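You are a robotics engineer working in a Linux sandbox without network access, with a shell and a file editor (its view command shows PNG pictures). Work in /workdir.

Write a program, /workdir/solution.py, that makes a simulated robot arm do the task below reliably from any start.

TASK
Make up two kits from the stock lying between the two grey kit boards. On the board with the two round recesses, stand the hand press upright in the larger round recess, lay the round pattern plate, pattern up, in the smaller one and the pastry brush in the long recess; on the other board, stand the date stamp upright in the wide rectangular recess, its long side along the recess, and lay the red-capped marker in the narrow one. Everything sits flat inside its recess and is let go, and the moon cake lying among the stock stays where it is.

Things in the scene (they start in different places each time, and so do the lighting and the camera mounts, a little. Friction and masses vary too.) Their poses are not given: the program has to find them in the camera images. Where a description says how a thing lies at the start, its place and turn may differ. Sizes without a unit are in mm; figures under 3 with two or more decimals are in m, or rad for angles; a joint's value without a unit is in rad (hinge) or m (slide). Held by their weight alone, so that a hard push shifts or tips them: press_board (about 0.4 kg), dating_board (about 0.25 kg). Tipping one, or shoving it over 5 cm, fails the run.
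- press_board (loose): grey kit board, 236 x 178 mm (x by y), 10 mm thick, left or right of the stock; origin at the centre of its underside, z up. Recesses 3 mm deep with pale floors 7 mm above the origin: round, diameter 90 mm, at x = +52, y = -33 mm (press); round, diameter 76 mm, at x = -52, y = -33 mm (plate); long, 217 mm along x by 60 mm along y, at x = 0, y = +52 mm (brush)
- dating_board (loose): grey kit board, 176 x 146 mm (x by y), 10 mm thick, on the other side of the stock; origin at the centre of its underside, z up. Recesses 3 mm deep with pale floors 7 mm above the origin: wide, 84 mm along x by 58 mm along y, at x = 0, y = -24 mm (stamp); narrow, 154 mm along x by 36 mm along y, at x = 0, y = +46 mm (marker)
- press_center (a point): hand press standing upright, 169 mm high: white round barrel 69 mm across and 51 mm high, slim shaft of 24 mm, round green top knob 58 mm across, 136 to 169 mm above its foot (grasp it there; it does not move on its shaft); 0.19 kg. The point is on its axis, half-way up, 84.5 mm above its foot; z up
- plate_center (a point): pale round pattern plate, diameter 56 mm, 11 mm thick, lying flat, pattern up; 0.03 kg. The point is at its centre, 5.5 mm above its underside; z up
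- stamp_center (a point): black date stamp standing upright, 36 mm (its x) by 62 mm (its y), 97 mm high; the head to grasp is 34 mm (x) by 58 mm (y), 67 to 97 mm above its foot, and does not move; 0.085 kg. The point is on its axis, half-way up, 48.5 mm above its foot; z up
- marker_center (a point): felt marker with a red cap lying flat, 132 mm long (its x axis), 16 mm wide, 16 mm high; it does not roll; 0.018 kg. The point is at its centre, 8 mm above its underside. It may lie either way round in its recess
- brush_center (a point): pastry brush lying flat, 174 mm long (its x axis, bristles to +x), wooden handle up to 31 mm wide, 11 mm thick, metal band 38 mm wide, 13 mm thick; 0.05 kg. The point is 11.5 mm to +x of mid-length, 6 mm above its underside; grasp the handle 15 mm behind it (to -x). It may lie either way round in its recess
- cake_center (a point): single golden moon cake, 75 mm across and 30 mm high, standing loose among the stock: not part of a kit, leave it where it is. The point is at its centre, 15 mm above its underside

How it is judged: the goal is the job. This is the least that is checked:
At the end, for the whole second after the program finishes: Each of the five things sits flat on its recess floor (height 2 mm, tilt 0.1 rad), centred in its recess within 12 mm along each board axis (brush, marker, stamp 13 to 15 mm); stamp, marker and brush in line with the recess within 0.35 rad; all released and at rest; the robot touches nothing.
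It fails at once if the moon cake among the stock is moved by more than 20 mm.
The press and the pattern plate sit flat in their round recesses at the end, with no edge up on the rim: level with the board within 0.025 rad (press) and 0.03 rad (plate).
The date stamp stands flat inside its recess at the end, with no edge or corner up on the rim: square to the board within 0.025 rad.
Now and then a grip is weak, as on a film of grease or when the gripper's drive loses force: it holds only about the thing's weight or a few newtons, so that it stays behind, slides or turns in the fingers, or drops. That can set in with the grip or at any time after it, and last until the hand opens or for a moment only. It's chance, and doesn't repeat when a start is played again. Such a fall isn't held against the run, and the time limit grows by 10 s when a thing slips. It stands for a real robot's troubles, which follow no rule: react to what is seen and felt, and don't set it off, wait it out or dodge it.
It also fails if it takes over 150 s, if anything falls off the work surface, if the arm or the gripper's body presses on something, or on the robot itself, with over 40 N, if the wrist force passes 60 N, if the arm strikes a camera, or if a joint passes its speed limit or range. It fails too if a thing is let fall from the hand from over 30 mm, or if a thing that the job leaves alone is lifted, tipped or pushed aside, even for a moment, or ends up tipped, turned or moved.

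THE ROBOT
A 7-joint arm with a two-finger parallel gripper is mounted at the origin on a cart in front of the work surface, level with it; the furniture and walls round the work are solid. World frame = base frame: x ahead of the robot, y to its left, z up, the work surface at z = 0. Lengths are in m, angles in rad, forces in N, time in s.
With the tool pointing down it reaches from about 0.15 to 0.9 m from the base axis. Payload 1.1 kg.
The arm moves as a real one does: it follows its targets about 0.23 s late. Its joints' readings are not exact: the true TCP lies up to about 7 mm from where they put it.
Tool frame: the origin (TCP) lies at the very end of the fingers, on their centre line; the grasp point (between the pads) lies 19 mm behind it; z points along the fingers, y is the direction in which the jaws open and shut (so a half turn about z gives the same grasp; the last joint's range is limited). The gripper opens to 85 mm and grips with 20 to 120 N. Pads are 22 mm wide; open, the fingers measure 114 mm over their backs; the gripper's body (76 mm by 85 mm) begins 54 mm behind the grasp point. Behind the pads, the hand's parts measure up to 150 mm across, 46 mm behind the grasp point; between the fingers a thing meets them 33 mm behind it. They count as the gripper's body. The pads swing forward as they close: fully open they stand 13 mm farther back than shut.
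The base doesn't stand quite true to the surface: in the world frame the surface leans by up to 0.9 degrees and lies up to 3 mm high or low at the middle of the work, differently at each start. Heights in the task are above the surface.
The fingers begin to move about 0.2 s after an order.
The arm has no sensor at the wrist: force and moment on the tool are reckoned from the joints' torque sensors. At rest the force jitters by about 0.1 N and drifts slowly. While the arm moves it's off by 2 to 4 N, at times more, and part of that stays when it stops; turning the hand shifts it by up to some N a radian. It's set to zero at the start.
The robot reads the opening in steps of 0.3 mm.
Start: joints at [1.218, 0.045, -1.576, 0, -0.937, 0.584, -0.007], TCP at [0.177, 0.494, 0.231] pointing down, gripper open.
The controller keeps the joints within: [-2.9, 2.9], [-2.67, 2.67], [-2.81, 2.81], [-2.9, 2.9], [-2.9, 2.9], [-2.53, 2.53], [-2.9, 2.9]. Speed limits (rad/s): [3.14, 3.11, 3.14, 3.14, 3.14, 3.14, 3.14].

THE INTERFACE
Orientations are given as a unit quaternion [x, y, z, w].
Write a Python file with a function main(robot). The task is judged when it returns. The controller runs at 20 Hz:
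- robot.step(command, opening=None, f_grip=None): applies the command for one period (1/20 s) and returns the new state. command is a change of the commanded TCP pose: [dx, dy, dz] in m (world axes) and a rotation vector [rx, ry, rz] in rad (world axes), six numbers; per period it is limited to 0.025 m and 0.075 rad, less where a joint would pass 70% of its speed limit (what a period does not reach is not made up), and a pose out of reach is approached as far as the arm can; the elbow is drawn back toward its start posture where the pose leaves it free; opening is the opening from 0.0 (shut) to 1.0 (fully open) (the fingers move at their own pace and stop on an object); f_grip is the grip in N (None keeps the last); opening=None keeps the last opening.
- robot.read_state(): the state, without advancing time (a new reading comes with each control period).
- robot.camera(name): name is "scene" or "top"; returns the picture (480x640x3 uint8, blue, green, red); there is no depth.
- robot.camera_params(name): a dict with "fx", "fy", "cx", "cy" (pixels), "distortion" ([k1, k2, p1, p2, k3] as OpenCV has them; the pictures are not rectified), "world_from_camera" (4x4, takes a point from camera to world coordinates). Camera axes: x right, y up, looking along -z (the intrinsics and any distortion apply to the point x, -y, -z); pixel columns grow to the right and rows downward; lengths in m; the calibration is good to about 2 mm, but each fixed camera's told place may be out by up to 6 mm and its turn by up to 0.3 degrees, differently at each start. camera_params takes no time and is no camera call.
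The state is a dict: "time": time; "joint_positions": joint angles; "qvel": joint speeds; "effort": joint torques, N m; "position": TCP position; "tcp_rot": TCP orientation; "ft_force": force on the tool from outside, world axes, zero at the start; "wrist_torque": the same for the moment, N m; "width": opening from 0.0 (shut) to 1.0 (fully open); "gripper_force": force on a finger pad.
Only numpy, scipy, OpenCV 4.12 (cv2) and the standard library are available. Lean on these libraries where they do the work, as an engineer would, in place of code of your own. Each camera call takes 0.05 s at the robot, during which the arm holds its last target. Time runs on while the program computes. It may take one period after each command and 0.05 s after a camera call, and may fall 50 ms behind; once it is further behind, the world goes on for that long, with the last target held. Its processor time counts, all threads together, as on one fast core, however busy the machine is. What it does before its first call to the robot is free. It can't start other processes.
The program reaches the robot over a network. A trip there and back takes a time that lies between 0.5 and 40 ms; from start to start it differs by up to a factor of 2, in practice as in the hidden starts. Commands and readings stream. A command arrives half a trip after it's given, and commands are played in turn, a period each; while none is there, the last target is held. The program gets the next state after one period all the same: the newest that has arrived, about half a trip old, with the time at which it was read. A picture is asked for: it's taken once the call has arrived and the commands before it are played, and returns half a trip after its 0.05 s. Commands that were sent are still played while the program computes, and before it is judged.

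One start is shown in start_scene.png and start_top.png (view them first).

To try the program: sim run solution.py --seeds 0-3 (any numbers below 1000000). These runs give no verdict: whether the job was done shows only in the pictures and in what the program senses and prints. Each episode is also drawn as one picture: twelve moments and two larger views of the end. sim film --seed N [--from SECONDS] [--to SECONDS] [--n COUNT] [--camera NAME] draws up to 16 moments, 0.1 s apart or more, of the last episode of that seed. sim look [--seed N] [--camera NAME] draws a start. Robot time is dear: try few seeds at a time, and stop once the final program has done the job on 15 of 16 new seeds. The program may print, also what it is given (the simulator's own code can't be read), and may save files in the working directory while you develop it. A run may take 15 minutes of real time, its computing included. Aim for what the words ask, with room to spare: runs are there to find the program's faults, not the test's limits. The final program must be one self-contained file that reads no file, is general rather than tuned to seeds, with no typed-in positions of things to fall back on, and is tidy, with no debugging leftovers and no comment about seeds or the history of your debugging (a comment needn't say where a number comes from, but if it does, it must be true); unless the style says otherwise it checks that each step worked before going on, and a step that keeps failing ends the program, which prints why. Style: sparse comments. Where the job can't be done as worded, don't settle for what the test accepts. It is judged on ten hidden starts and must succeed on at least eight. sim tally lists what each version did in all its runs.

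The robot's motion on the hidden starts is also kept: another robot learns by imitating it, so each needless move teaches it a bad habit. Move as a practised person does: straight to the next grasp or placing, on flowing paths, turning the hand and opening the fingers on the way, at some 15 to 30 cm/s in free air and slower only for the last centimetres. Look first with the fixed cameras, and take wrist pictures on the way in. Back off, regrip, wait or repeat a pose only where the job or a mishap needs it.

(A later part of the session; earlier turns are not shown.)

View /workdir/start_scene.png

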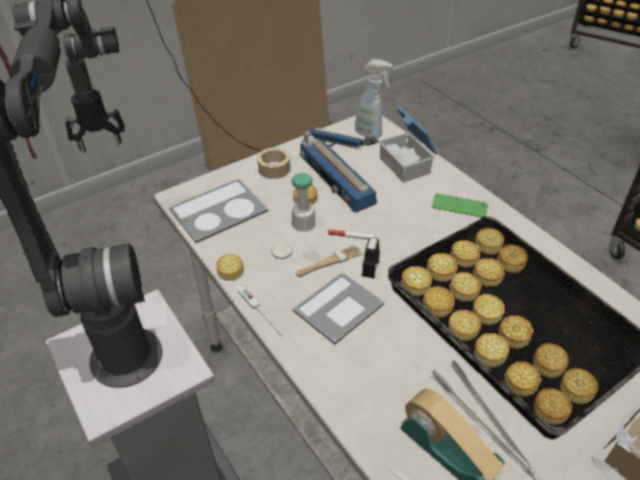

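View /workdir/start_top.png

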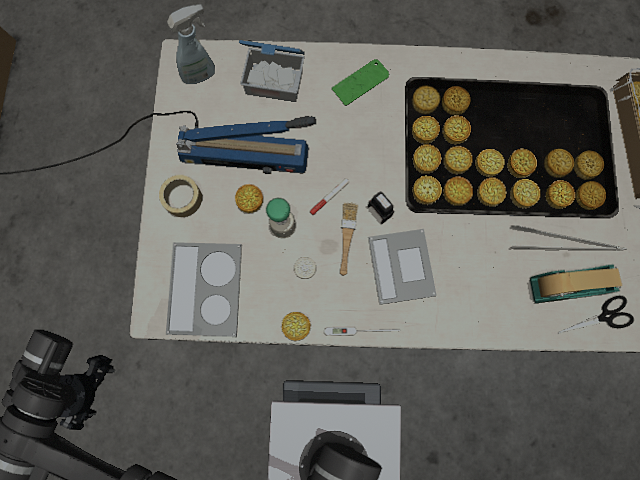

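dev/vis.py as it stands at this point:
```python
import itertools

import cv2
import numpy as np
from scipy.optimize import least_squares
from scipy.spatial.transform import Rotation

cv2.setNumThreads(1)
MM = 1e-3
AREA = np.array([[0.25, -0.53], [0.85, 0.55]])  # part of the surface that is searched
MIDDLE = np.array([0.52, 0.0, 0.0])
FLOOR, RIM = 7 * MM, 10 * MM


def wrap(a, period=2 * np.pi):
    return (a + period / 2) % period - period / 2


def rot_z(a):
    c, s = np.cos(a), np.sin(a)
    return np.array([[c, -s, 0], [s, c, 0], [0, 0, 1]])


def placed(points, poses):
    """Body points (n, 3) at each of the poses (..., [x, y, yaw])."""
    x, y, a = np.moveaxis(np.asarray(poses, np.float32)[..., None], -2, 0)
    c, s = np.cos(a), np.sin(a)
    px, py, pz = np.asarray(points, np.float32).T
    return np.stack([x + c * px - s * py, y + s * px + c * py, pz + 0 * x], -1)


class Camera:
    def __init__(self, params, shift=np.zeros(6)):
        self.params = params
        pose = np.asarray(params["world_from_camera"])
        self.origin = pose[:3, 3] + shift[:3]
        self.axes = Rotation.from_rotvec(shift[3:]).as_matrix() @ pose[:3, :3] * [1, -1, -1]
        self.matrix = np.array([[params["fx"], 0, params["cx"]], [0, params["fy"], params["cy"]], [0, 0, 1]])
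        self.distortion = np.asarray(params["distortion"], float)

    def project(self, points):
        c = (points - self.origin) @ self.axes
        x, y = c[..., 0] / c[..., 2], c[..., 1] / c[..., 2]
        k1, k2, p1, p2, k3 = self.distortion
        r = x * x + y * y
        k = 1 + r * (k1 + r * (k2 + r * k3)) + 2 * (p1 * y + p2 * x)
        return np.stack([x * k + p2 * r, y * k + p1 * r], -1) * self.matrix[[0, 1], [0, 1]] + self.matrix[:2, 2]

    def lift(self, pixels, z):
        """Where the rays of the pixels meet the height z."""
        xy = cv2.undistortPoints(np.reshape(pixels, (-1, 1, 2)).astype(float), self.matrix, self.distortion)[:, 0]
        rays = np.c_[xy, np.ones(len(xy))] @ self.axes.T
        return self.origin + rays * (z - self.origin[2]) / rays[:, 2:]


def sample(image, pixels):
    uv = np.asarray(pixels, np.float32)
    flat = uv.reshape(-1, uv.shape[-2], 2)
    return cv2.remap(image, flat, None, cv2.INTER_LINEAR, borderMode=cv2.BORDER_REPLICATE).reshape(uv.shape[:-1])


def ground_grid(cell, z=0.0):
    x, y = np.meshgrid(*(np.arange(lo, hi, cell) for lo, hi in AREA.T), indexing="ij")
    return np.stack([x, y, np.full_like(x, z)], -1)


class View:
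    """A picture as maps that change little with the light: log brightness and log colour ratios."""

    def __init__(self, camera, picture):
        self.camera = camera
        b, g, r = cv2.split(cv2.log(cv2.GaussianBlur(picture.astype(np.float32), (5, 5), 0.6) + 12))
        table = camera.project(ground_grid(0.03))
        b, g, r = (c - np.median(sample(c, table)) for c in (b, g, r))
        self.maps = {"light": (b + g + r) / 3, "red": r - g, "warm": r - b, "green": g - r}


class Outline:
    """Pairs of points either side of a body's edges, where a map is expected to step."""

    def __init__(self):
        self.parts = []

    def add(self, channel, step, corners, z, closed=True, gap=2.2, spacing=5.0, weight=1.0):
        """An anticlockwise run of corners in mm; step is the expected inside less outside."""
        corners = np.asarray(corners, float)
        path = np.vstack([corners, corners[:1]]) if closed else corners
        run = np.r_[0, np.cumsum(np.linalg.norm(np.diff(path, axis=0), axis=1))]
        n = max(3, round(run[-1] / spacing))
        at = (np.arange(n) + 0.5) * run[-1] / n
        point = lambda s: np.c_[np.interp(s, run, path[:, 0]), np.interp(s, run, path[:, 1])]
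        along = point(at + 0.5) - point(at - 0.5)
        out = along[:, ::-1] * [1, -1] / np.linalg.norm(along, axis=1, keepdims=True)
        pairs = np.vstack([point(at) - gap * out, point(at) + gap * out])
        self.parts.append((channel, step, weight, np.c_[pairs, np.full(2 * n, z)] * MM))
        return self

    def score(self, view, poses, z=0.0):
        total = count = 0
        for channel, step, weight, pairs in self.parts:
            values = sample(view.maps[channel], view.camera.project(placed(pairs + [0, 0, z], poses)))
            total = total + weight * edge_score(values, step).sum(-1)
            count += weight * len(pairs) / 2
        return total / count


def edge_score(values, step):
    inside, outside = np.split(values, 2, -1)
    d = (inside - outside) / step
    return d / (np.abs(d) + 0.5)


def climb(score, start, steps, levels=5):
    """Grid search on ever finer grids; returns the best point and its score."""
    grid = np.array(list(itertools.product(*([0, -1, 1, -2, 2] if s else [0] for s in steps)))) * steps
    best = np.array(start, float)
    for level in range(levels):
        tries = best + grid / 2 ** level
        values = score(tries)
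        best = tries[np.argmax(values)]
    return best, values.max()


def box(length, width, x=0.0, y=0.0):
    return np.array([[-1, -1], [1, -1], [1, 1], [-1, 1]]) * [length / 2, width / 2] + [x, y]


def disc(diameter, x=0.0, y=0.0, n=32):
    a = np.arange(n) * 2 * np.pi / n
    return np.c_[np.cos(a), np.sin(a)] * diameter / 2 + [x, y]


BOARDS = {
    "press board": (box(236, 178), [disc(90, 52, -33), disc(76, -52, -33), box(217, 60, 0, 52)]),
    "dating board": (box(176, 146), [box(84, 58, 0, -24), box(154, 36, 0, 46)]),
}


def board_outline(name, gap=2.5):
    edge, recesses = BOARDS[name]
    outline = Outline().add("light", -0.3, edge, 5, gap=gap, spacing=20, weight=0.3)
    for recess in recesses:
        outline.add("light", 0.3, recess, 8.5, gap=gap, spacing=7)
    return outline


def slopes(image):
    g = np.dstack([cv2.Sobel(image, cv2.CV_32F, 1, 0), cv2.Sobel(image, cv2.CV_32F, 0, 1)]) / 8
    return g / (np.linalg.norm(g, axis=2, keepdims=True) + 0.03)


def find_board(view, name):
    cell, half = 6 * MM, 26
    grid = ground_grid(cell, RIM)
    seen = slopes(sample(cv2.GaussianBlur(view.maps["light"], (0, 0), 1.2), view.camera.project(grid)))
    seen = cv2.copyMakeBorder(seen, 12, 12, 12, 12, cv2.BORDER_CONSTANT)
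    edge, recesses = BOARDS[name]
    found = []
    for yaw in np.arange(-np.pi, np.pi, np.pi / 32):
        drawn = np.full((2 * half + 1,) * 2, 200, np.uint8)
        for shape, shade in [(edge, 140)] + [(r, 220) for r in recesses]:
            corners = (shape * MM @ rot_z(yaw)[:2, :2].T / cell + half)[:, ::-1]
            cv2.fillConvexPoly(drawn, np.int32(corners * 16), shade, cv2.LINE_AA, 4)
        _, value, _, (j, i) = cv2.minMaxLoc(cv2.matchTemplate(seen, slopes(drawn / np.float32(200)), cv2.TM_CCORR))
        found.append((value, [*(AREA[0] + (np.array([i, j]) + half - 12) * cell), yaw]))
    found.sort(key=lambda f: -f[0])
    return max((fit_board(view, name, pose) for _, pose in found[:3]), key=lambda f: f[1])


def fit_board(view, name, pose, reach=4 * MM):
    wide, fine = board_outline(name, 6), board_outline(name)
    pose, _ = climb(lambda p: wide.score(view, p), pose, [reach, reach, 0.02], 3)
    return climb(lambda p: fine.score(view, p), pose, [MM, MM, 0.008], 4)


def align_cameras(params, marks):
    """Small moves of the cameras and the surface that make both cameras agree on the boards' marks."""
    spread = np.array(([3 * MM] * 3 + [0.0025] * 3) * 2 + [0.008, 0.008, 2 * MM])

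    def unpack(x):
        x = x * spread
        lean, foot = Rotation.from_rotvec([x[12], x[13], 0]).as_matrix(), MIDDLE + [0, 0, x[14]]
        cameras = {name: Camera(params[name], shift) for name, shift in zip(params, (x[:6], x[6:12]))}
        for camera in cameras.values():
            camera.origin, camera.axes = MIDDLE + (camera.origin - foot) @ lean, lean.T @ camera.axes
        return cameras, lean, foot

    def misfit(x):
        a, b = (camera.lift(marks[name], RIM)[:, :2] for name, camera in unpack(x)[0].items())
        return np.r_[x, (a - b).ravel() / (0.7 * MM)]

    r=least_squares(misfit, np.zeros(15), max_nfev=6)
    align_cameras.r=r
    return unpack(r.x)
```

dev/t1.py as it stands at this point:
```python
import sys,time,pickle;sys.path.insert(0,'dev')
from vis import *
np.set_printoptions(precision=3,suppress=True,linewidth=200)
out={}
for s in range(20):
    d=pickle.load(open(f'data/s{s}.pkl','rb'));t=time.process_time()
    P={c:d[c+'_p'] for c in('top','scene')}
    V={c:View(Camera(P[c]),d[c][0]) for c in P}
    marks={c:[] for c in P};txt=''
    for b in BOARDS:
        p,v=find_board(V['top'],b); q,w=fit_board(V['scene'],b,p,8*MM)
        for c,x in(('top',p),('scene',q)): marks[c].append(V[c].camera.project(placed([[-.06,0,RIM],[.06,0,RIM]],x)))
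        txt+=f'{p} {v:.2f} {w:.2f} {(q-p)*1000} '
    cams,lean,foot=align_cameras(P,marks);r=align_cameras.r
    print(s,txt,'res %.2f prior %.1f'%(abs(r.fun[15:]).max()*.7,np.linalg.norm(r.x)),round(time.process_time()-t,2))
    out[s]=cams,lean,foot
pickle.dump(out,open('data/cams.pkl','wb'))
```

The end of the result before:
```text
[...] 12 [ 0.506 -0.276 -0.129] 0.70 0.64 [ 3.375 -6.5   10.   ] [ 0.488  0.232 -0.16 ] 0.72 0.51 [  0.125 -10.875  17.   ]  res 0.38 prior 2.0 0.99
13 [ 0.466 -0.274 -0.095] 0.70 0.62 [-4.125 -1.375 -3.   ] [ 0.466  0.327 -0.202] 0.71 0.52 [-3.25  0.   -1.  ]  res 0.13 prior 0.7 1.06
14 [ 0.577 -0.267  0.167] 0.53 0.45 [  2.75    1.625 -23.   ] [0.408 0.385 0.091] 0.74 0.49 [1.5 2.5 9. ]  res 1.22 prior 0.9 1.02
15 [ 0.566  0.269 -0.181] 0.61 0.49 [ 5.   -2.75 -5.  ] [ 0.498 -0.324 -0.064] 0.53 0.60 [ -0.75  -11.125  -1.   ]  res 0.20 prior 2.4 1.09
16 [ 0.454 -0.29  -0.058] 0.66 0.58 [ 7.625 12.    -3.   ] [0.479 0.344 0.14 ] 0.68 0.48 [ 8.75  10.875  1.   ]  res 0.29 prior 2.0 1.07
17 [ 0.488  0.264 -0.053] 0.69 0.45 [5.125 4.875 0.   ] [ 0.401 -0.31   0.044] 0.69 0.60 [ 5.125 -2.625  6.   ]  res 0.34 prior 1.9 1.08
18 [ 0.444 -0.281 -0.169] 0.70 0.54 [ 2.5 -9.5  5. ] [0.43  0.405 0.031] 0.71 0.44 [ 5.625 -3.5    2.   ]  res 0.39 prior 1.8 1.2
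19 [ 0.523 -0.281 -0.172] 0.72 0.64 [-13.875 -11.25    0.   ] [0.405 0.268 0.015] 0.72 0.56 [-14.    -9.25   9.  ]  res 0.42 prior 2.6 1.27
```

```bash
cd /workdir; python3 - <<'E'
import re
s=open('dev/vis.py').read()
s=s.replace('''        self.maps = {"light": (b + g + r) / 3, "red": r - g, "warm": r - b, "green": g - r}
''','''        light = (b + g + r) / 3
        self.black = np.percentile(sample(light, table), 1.5)
        self.dark = light < 0.65 * self.black
        pale = np.where(cv2.dilate(np.uint8(self.dark), np.ones((3, 3))), np.float32(np.nan), light)
        self.maps = {"light": light, "pale": pale, "red": r - g, "warm": r - b, "green": g - r}
''')
s=s.replace("d = (inside - outside) / step","d = np.nan_to_num(inside - outside) / step")
s=s.replace('add("light", -0.3, edge','add("pale", -0.3, edge').replace('add("light", 0.3, recess','add("pale", 0.3, recess')
a=s.index('def slopes');b=s.index('def fit_board')
s=s[:a]+'''def slopes(image):
    g = np.nan_to_num(cv2.Sobel(image, cv2.CV_32F, 1, 0) + 1j * cv2.Sobel(image, cv2.CV_32F, 0, 1)) / 8
    return g / (np.abs(g) + 0.02)


BOARD_CELL, BOARD_SPECTRUM = 6 * MM, (128, 216)
BOARD_YAWS = np.arange(-np.pi, np.pi, np.pi / 32)


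def board_spectra(name, half=27):
    edge, recesses = BOARDS[name]
    spectra = []
    for yaw in BOARD_YAWS:
        drawn = np.full(BOARD_SPECTRUM, 150, np.uint8)
        for shape, shade in [(edge, 140)] + [(r, 220) for r in recesses]:
            corners = (shape * MM @ rot_z(yaw)[:2, :2].T / BOARD_CELL + half)[:, ::-1]
            cv2.fillConvexPoly(drawn, np.int32(corners * 16), shade, cv2.LINE_AA, 4)
        spectra.append(fft.fft2(np.roll(slopes(drawn / np.float32(200)), (-half, -half), (0, 1))).conj())
    return np.array(spectra)


SPECTRA = {name: board_spectra(name) for name in BOARDS}


def find_board(view, name):
    grid = ground_grid(BOARD_CELL, RIM)
    seen = slopes(sample(view.maps["pale"], view.camera.project(grid)))
    match = fft.ifft2(fft.fft2(seen, BOARD_SPECTRUM) * SPECTRA[name]).real[:, :grid.shape[0], :grid.shape[1]]
    match = match.reshape(len(BOARD_YAWS), -1)
    starts = [[*grid.reshape(-1, 3)[match[k].argmax(), :2], BOARD_YAWS[k]] for k in np.argsort(-match.max(1))[:2]]
    return max((fit_board(view, name, pose) for pose in starts), key=lambda fit: fit[1])


'''+s[b:]
s=s.replace("from scipy.optimize","from scipy import fft\nfrom scipy.optimize")
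open('dev/vis.py','w').write(s)
E
export OMP_NUM_THREADS=1 OPENBLAS_NUM_THREADS=1; python3 dev/t1.py
cat > dev/t2.py <<'E'
import sys,time,pickle;sys.path.insert(0,'dev')
from vis import *
C=pickle.load(open('data/cams.pkl','rb'))
rows=[]
for s in(6,15,8,11,16):
    d=pickle.load(open(f'data/s{s}.pkl','rb'));v=View(C[s][0]['top'],d['top'][0]);print(v.black)
    L=v.maps['light']; tex=cv2.blur(np.minimum(np.abs(L-cv2.GaussianBlur(L,(0,0),1.2)),.03),(5,5))
    m=[L*100+180,v.maps['red']*200+60,v.maps['warm']*200+60,tex*9000]
    rows.append(np.hstack([cv2.resize(np.clip(x[140:340,210:450],0,255),None,fx=2,fy=2) for x in m]))
cv2.imwrite('pics/a.png',np.vstack(rows))
E
python3 dev/t2.py
```

View /workdir/pics/a.png

```text
0 [ 0.444  0.395 -0.198] 0.72 0.46 [-0.625 14.25  -4.   ] [ 0.424 -0.304  0.087] 0.74 0.58 [-3.625  2.25  -1.   ]  res 0.26 prior 2.0 0.6
1 [ 0.444 -0.329  0.183] 0.71 0.61 [ 7.25  -6.875 -6.   ] [ 0.439  0.388 -0.042] 0.72 0.48 [ 7.  -2.5  1. ]  res 0.44 prior 1.8 0.5
2 [ 0.442  0.396 -0.164] 0.68 0.46 [-6.   10.75  6.  ] [ 0.436 -0.306 -0.181] 0.73 0.56 [-8.25   1.875  9.   ]  res 0.33 prior 2.0 0.42
3 [ 0.518 -0.225  0.032] 0.64 0.56 [-3.375 -0.5   12.   ] [ 0.419  0.333 -0.13 ] 0.65 0.48 [-2.625 -3.625 -2.   ]  res 0.66 prior 1.1 0.46
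4 [ 0.445  0.362 -0.174] 0.68 0.49 [-3.     3.125  5.   ] [ 0.506 -0.269 -0.135] 0.68 0.59 [2.875 1.25  5.   ]  res 0.50 prior 2.5 0.5
5 [ 0.498 -0.288 -0.088] 0.64 0.58 [ 0.  -6.5  4. ] [ 0.482  0.395 -0.188] 0.67 0.46 [-2.    2.25  7.  ]  res 0.35 prior 2.5 0.49
6 [ 0.434  0.296 -0.048] 0.63 0.48 [ 2.875 11.125 -4.   ] [ 0.433 -0.214 -0.066] 0.60 0.54 [ 2.5    8.875 -4.   ]  res 0.15 prior 1.3 0.48
7 [ 0.44  -0.292 -0.106] 0.73 0.60 [-7.5  -3.25 -3.  ] [0.453 0.404 0.134] 0.73 0.48 [ -1.25   4.5  -10.  ]  res 0.30 prior 2.2 0.5
8 [0.57  0.212 0.115] 0.59 0.39 [ 5.75 -2.5   1.  ] [ 0.491 -0.268 -0.054] 0.61 0.51 [ 8.    -0.125  7.   ]  res 0.25 prior 1.5 0.53
9 [ 0.492 -0.256  0.113] 0.61 0.55 [-6.5  5.5 -4. ] [0.459 0.317 0.161] 0.61 0.47 [-8.375  8.75  -2.   ]  res 0.33 prior 1.9 0.58
10 [ 0.461  0.283 -0.143] 0.69 0.47 [ 7.75 11.25 -4.  ] [ 0.471 -0.289  0.133] 0.68 0.58 [ 5.75  3.25 -1.  ]  res 0.29 prior 1.7 0.52
11 [ 0.441  0.323 -0.186] 0.74 0.54 [-3.25  -8.875  3.   ] [ 0.414 -0.287 -0.149] 0.73 0.62 [-1.5   -4.625  5.   ]  res 0.16 prior 1.0 0.51
12 [ 0.506 -0.276 -0.129] 0.70 0.64 [ 3.375 -6.5   10.   ] [ 0.488  0.232 -0.16 ] 0.72 0.51 [  0.125 -10.875  17.   ]  res 0.38 prior 2.0 0.56
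13 [ 0.467 -0.274 -0.096] 0.70 0.62 [-4.125 -1.625 -1.   ] [ 0.466  0.327 -0.202] 0.71 0.52 [-3.25  0.   -1.  ]  res 0.07 prior 0.7 0.52
14 [ 0.578 -0.267  0.148] 0.53 0.43 [ 1.375  3.125 12.   ] [0.408 0.385 0.091] 0.74 0.49 [1.5 2.5 9. ]  res 0.43 prior 1.0 0.51
15 [ 0.566  0.269 -0.181] 0.61 0.49 [ 4.875 -2.625 -6.   ] [ 0.498 -0.324 -0.064] 0.53 0.60 [ -0.75  -11.125  -1.   ]  res 0.22 prior 2.4 0.58
16 [ 0.454 -0.29  -0.058] 0.66 0.58 [ 7.625 12.    -3.   ] [0.479 0.344 0.14 ] 0.68 0.48 [ 8.75  10.875  1.   ]  res 0.29 prior 2.0 0.54
17 [ 0.488  0.264 -0.053] 0.69 0.45 [5.125 4.875 0.   ] [ 0.401 -0.31   0.044] 0.69 0.60 [ 5.125 -2.625  6.   ]  res 0.34 prior 1.9 0.47
18 [ 0.444 -0.281 -0.169] 0.70 0.54 [ 2.5 -9.5  5. ] [0.43  0.405 0.031] 0.71 0.41 [ 5.625 -3.5    2.   ]  res 0.39 prior 1.8 0.59
19 [ 0.523 -0.281 -0.172] 0.71 0.62 [-15.375 -11.25   20.   ] [0.405 0.268 0.015] 0.72 0.56 [-14.    -9.25   9.  ]  res 0.81 prior 2.9 0.5
-1.2135774
-1.246286
-1.8155687
-1.5879616
-1.7487756
[ WARN:0@1.646] global loadsave.cpp:1063 imwrite_ Unsupported depth image for selected encoder is fallbacked to CV_8U.
```

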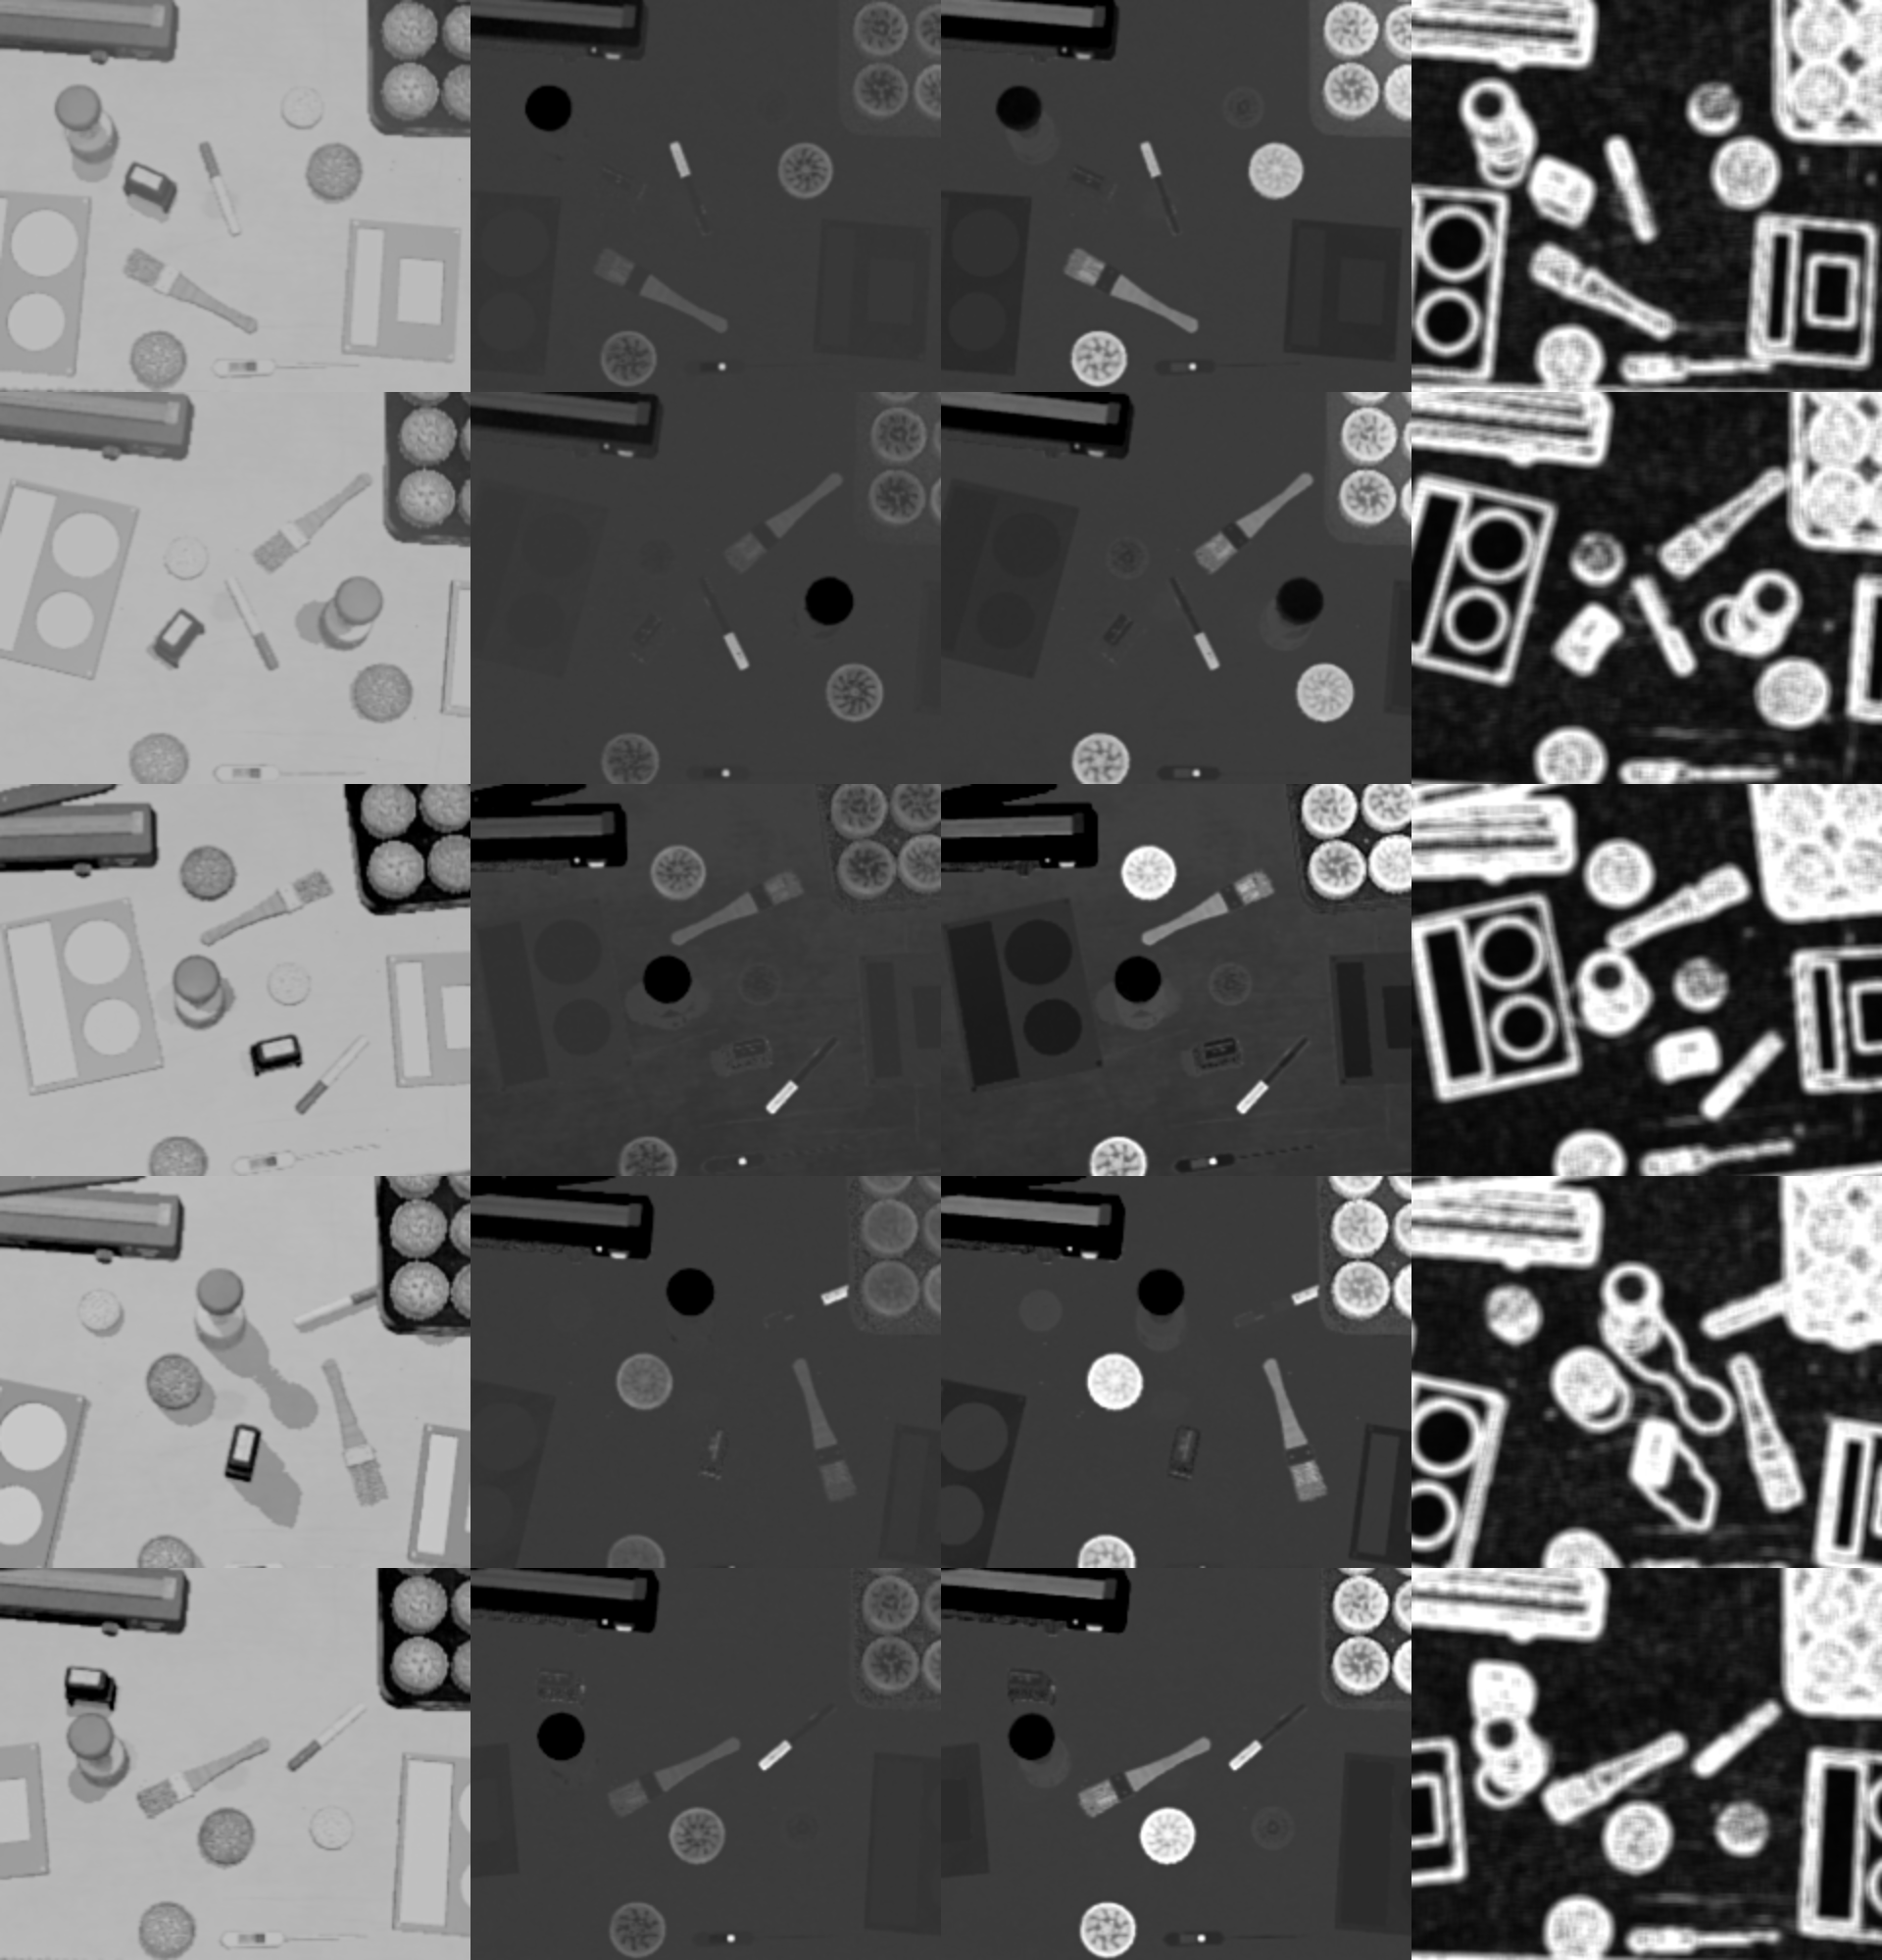

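```bash
cd /workdir; python3 - <<'E'
s=open('dev/vis.py').read()
a=s.index('class View');b=s.index('def align_cameras')
s=s[:a]+'''class View:
    """A picture as maps that change little with the light: log brightness, log colour ratios and grain."""

    def __init__(self, camera, picture):
        self.camera = camera
        b, g, r = cv2.split(cv2.log(cv2.GaussianBlur(picture.astype(np.float32), (5, 5), 0.6) + 12))
        table = camera.project(ground_grid(0.03))
        b, g, r = (c - np.median(sample(c, table)) for c in (b, g, r))
        light = (b + g + r) / 3
        self.dark = light < 0.65 * np.percentile(sample(light, table), 1.5)
        hidden = cv2.dilate(np.uint8(self.dark), np.ones((3, 3))) > 0
        self.coloured = (np.abs(r - b) > 0.3) | (np.abs(r - g) > 0.3)
        grain = np.sqrt(np.maximum(cv2.cornerMinEigenVal(light, 3), 0))
        grain[cv2.dilate(np.uint8(self.coloured | self.dark), np.ones((5, 5))) > 0] = np.nan
        self.maps = {"light": light, "pale": np.where(hidden, np.float32(np.nan), light), "red": r - g,
                     "warm": np.where(hidden, np.float32(np.nan), r - b), "grain": np.minimum(grain, 0.012)}


def edge_score(values, step):
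    inside, outside = np.split(values, 2, -1)
    d = np.nan_to_num(inside - outside) / step
    return d / (np.abs(d) + 0.5)


def climb(score, start, steps, levels):
    """Grid search on ever finer grids; returns the best point and its score."""
    grid = np.array(list(itertools.product(*([0, -1, 1, -2, 2] if s else [0] for s in steps)))) * steps
    best = np.array(start, float)
    for level in range(levels):
        tries = best + grid / 2 ** level
        values = score(tries)
        best = tries[np.argmax(values)]
    return best, values.max()


def box(length, width, x=0.0, y=0.0):
    return np.array([[-1, -1], [1, -1], [1, 1], [-1, 1], [-1, -1]]) * [length / 2, width / 2] + [x, y]


def disc(diameter, x=0.0, y=0.0, n=32):
    a = np.linspace(0, 2 * np.pi, n + 1)
    return np.c_[np.cos(a), np.sin(a)] * diameter / 2 + [x, y]


def mirrored(profile):
    """Closed outline from half-widths [x, y] given in order of rising x."""
    profile = np.array(profile, float)
    return np.vstack([profile * [1, -1], profile[::-1], profile[:1] * [1, -1]])


class Edge:
    """An anticlockwise line (mm) at height z across which a map steps by about `step`, inside less outside."""

    def __init__(self, channel, step, line, z, gap=2.2, spacing=5.0, weight=1.0):
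        line = np.asarray(line, float)
        run = np.r_[0, np.cumsum(np.linalg.norm(np.diff(line, axis=0), axis=1))]
        n = max(3, round(run[-1] / spacing))
        at = (np.arange(n) + 0.5) * run[-1] / n
        before, after = (np.c_[np.interp(at + d, run, line[:, 0]), np.interp(at + d, run, line[:, 1])] for d in (-.3, .3))
        out = (after - before)[:, ::-1] * [1, -1]
        self.out = np.c_[out / np.linalg.norm(out, axis=1, keepdims=True), np.zeros(n)]
        self.points = np.c_[(before + after) / 2, np.full(n, z)] * MM
        self.channel, self.step, self.gap, self.weight = channel, step, gap * MM, weight


class Outline:
    """A body's edges, and the search for the pose [x, y, yaw] at which a picture shows them."""

    CELL, SPECTRUM = 4 * MM, (160, 288)

    def __init__(self, edges, period=2 * np.pi):
        self.edges = edges
        self.yaws = np.arange(0, period, np.pi / 32) if period else np.zeros(1)
        self.turn = min(0.08, 2 * MM / max(np.abs(e.points[:, :2]).max() for e in edges)) if period else 0
        self.steps = {e.channel: abs(e.step) for e in edges[::-1]}
        drawn = {channel: np.zeros((len(self.yaws), *self.SPECTRUM), np.complex64) for channel in self.steps}
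        for e in edges:
            for k, yaw in enumerate(self.yaws):
                i, j, _ = np.round(e.points @ rot_z(yaw).T / self.CELL).astype(int).T
                np.add.at(drawn[e.channel][k], (i, j), -np.sign(e.step) * e.weight * (e.out @ rot_z(yaw).T @ [1j, 1, 0]))
        self.spectra = {channel: fft.fft2(image).conj() for channel, image in drawn.items()}

    def score(self, view, poses, z=0.0, widen=0.0):
        total = 0
        for e in self.edges:
            across = e.out * (e.gap + widen)
            pairs = np.vstack([e.points - across, e.points + across]) + [0, 0, z]
            values = sample(view.maps[e.channel], view.camera.project(placed(pairs, poses)))
            total = total + e.weight * edge_score(values, e.step).sum(-1)
        return total / sum(e.weight * len(e.points) for e in self.edges)

    def fit(self, view, pose, z=0.0, reach=6 * MM):
        """The best pose within about `reach` of the given one, and its score."""
        span = np.arange(-reach, reach + MM, 3 * MM)
        tries = pose + np.array(list(itertools.product(span, span, [0])))
        pose = tries[np.argmax(self.score(view, tries, z, MM))]
        return climb(lambda p: self.score(view, p, z), pose, [1.5 * MM, 1.5 * MM, self.turn], 4)

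    def find(self, view, z=0.0, tries=3):
        """The best poses anywhere on the surface, with their scores, best first."""
        grid = ground_grid(self.CELL, z + self.edges[0].points[0, 2])
        pixels, match = view.camera.project(grid), 0
        for channel, spectra in self.spectra.items():
            image = sample(view.maps[channel], pixels)
            slope = np.nan_to_num(cv2.Sobel(image, -1, 1, 0) + 1j * cv2.Sobel(image, -1, 0, 1)) / self.steps[channel]
            match = match + fft.fft2(slope / (np.abs(slope) + 1), self.SPECTRUM) * spectra
        match = fft.ifft2(match).real[:, :grid.shape[0], :grid.shape[1]]
        best, fits = match.max(0), []
        for _ in range(tries):
            i, j = np.unravel_index(best.argmax(), best.shape)
            fits.append(self.fit(view, np.r_[grid[i, j, :2], self.yaws[match[:, i, j].argmax()]], z, 3 * MM))
            cv2.circle(best, (int(j), int(i)), 6, -1e9, -1)
        return sorted(fits, key=lambda fit: -fit[1])


def board_outline(edge, recesses):
    return Outline([Edge("pale", 0.3, recess, 8.5, 2.5, 8) for recess in recesses]
                   + [Edge("pale", -0.3, edge, 5, 2.5, 24, 0.3)])


BOARDS = {
    "press board": board_outline(box(236, 178), [disc(90, 52, -33), disc(76, -52, -33), box(217, 60, 0, 52)]),
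    "dating board": board_outline(box(176, 146), [box(84, 58, 0, -24), box(154, 36, 0, 46)]),
}
OUT = {
 "press": Outline([Edge("red", -0.7, disc(58), 152)], 0),
 "plate": Outline([Edge("grain", 0.008, disc(60), 9, 9), Edge("pale", 0.1, disc(52), 10, 2), Edge("pale", -0.1, disc(60), 6, 2)], 0),
 "stamp": Outline([Edge("light", 1.2, box(42, 19), 97, 2.2, 3), Edge("light", -1.2, box(58, 34), 90, 2.2, 6)], np.pi),
 "marker": Outline([Edge("red", 0.8, box(48, 16, 42), 8, 2.2, 3), Edge("pale", 0.15, [[15, 6], [-66, 6], [-66, -6], [15, -6]], 10, 2.2, 6, .5)]),
 "brush": Outline([Edge("warm", 0.4, mirrored([[-98, 5], [-90, 9], [-60, 7], [-35, 9], [12, 16]]), 7), Edge("warm", 0.4, box(44, 34, 53), 7)]),
}


'''+s[b:]
open('dev/vis.py','w').write(s)
E
cat > dev/t1.py <<'E'
import sys,time,pickle;sys.path.insert(0,'dev')
from vis import *
np.set_printoptions(precision=1,suppress=True,linewidth=200)
out={};crops={};D={}
for s in range(20):
    d=pickle.load(open(f'data/s{s}.pkl','rb'));t=time.process_time()
    P={c:d[c+'_p'] for c in('top','scene')}
    V={c:View(Camera(P[c]),d[c][0]) for c in P}
    marks={c:[] for c in P};txt=''
    for b,o in BOARDS.items():
        p,v=o.find(V['top'],tries=2)[0]; q,w=o.fit(V['scene'],p,reach=24*MM)
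        for c,x in(('top',p),('scene',q)): marks[c].append(V[c].camera.project(placed([[-.06,0,RIM],[.06,0,RIM]],x)))
        txt+=f'{v:.2f} {w:.2f} '
    cams,lean,foot=align_cameras(P,marks);r=align_cameras.r
    txt+='res %.2f pr %.1f %.2fs |'%(abs(r.fun[15:]).max()*.7,np.linalg.norm(r.x),time.process_time()-t)
    for c in V:V[c].camera=cams[c]
    ps={}
    for n,o in OUT.items():
        f=o.find(V['top']);p=f[0][0];ps[n]=p
        sec=max([v for q,v in f if np.hypot(*(q-p)[:2])>.03]+[0])
        q,w=o.fit(V['scene'],p);D.setdefault(n,[]).append((q-p)*1000)
        txt+=f' {n[:2]} {f[0][1]:.2f}/{sec:.2f} s{w:.2f}'
        X,Y=np.meshgrid(np.arange(-110,110,.25),np.arange(-40,40,.25));g=np.stack([X.ravel()*MM,Y.ravel()*MM,X.ravel()*0+o.edges[0].points[0,2]],-1)
        uv=cams['top'].project(placed(g,p)).reshape(*X.shape,2).astype('f4')
        crops.setdefault(n,[]).append(cv2.remap(d['top'][0],uv,None,cv2.INTER_CUBIC))
    print(s,txt,round(time.process_time()-t,2))
    out[s]=cams,lean,foot,ps
pickle.dump(out,open('data/cams.pkl','wb'))
for n in D: print(n,np.median(D[n],0),np.std(D[n],0))
rows=[]
for n,o in OUT.items():
    m=np.uint8(np.mean(crops[n],0));k=m.copy()
    for e in o.edges:
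        for p in e.points: cv2.circle(k,(int((p[0]/MM+110)*4),int((p[1]/MM+40)*4)),2,(255,0,0),-1)
    for x in range(0,880,40): cv2.line(m,(x,0),(x,25 if x==440 else 10),(0,0,0))
    rows.append(np.hstack([m,k]))
cv2.imwrite('pics/a.png',np.vstack(rows))
E
export OMP_NUM_THREADS=1 OPENBLAS_NUM_THREADS=1; python3 dev/t1.py
```

View /workdir/pics/a.png

```text
0 0.72 0.46 0.74 0.58 res 0.23 pr 2.0 0.48s | pr 0.55/0.19 s0.25 pl 0.61/0.50 s0.40 st 0.56/0.20 s0.17 ma 0.55/0.44 s0.35 br 0.50/0.43 s0.29 1.26
1 0.71 0.61 0.71 0.48 res 0.50 pr 1.9 0.42s | pr 0.54/0.19 s0.23 pl 0.61/0.47 s0.42 st 0.47/0.23 s0.17 ma 0.60/0.45 s0.37 br 0.50/0.43 s0.35 1.15
2 0.68 0.46 0.74 0.56 res 0.23 pr 1.9 0.44s | pr 0.54/0.19 s0.34 pl 0.64/0.48 s0.35 st 0.57/0.24 s0.28 ma 0.58/0.42 s0.41 br 0.52/0.44 s0.34 1.22
3 0.65 0.56 0.64 0.48 res 0.48 pr 1.0 0.44s | pr 0.53/0.20 s0.24 pl 0.63/0.42 s0.43 st 0.43/0.22 s0.17 ma 0.53/0.39 s0.42 br 0.51/0.43 s0.34 1.31
4 0.69 0.49 0.68 0.58 res 0.48 pr 2.4 0.46s | pr 0.55/0.20 s0.24 pl 0.54/0.40 s0.23 st 0.52/0.23 s0.22 ma 0.57/0.45 s0.36 br 0.52/0.44 s0.32 1.37
5 0.64 0.58 0.66 0.46 res 0.52 pr 2.6 0.46s | pr 0.55/0.20 s0.21 pl 0.60/0.40 s0.40 st 0.53/0.24 s0.20 ma 0.53/0.41 s0.38 br 0.52/0.44 s0.33 1.3
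6 0.63 0.48 0.59 0.54 res 0.14 pr 1.3 0.45s | pr 0.45/0.15 s0.27 pl 0.61/0.44 s0.38 st 0.35/0.18 s0.24 ma 0.48/0.36 s0.36 br 0.47/0.37 s0.34 1.2
7 0.73 0.60 0.72 0.49 res 0.42 pr 2.2 0.44s | pr 0.56/0.19 s0.30 pl 0.67/0.41 s0.44 st 0.49/0.26 s0.19 ma 0.62/0.46 s0.37 br 0.52/0.45 s0.32 1.34
8 0.59 0.39 0.61 0.51 res 0.20 pr 1.3 0.48s | pr 0.54/0.21 s0.25 pl 0.63/0.45 s0.43 st 0.53/0.23 s0.18 ma 0.57/0.47 s0.40 br 0.53/0.44 s0.29 1.43
9 0.62 0.55 0.60 0.47 res 0.19 pr 1.8 0.46s | pr 0.53/0.16 s0.30 pl 0.63/0.50 s0.24 st 0.54/0.26 s0.22 ma 0.55/0.39 s0.40 br 0.51/0.45 s0.35 1.2
10 0.69 0.47 0.68 0.58 res 0.48 pr 1.8 0.41s | pr 0.49/0.16 s0.29 pl 0.58/0.47 s0.35 st 0.37/0.16 s0.12 ma 0.51/0.36 s0.33 br 0.47/0.45 s0.24 1.2
11 0.74 0.54 0.73 0.61 res 0.20 pr 1.0 0.55s | pr 0.54/0.19 s0.24 pl 0.58/0.39 s0.32 st 0.58/0.21 s0.23 ma 0.46/0.31 s0.14 br 0.50/0.44 s0.36 1.43
12 0.71 0.64 0.71 0.51 res 0.33 pr 2.1 0.45s | pr 0.59/0.19 s0.23 pl 0.64/0.39 s0.28 st 0.48/0.23 s0.23 ma 0.58/0.40 s0.37 br 0.51/0.44 s0.36 1.44
13 0.70 0.62 0.71 0.52 res 0.20 pr 0.7 0.49s | pr 0.47/0.15 s0.27 pl 0.59/0.39 s0.40 st 0.41/0.17 s0.22 ma 0.52/0.39 s0.45 br 0.41/0.40 s0.21 1.32
14 0.54 0.43 0.73 0.49 res 0.39 pr 1.0 0.54s | pr 0.56/0.16 s0.29 pl 0.64/0.42 s0.40 st 0.43/0.18 s0.14 ma 0.59/0.39 s0.33 br 0.49/0.43 s0.28 1.47
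15 0.61 0.49 0.53 0.59 res 0.28 pr 2.5 0.52s | pr 0.42/0.13 s0.37 pl 0.60/0.44 s0.42 st 0.36/0.16 s0.21 ma 0.50/0.36 s0.43 br 0.45/0.38 s0.24 1.38
16 0.66 0.59 0.67 0.49 res 0.28 pr 2.0 0.46s | pr 0.54/0.20 s0.32 pl 0.65/0.36 s0.44 st 0.44/0.24 s0.24 ma 0.57/0.41 s0.42 br 0.51/0.45 s0.34 1.33
17 0.69 0.45 0.69 0.60 res 0.33 pr 1.8 0.46s | pr 0.44/0.15 s0.30 pl 0.61/0.48 s0.39 st 0.36/0.19 s0.19 ma 0.51/0.38 s0.45 br 0.49/0.41 s0.19 1.25
18 0.71 0.54 0.70 0.41 res 0.50 pr 1.8 0.45s | pr 0.54/0.19 s0.27 pl 0.63/0.42 s0.41 st 0.54/0.19 s0.16 ma 0.58/0.42 s0.32 br 0.44/0.44 s0.25 1.24
19 0.71 0.62 0.72 0.57 res 0.47 pr 2.8 0.42s | pr 0.52/0.17 s0.38 pl 0.60/0.50 s0.40 st 0.35/0.17 s0.18 ma 0.57/0.42 s0.41 br 0.48/0.43 s0.17 1.18
press [2.6 5.1 0. ] [1.2 1.5 0. ]
plate [-1.3 -2.4  0. ] [0.7 0.8 0. ]
stamp [  0.8  -1.7 -43.1] [  1.6   1.5 137. ]
marker [ 1.2  2.3 -3.8] [ 1.3  1.8 22.5]
brush [ 0.4  2.8 -1.3] [ 2.9  2.9 12.7]
```

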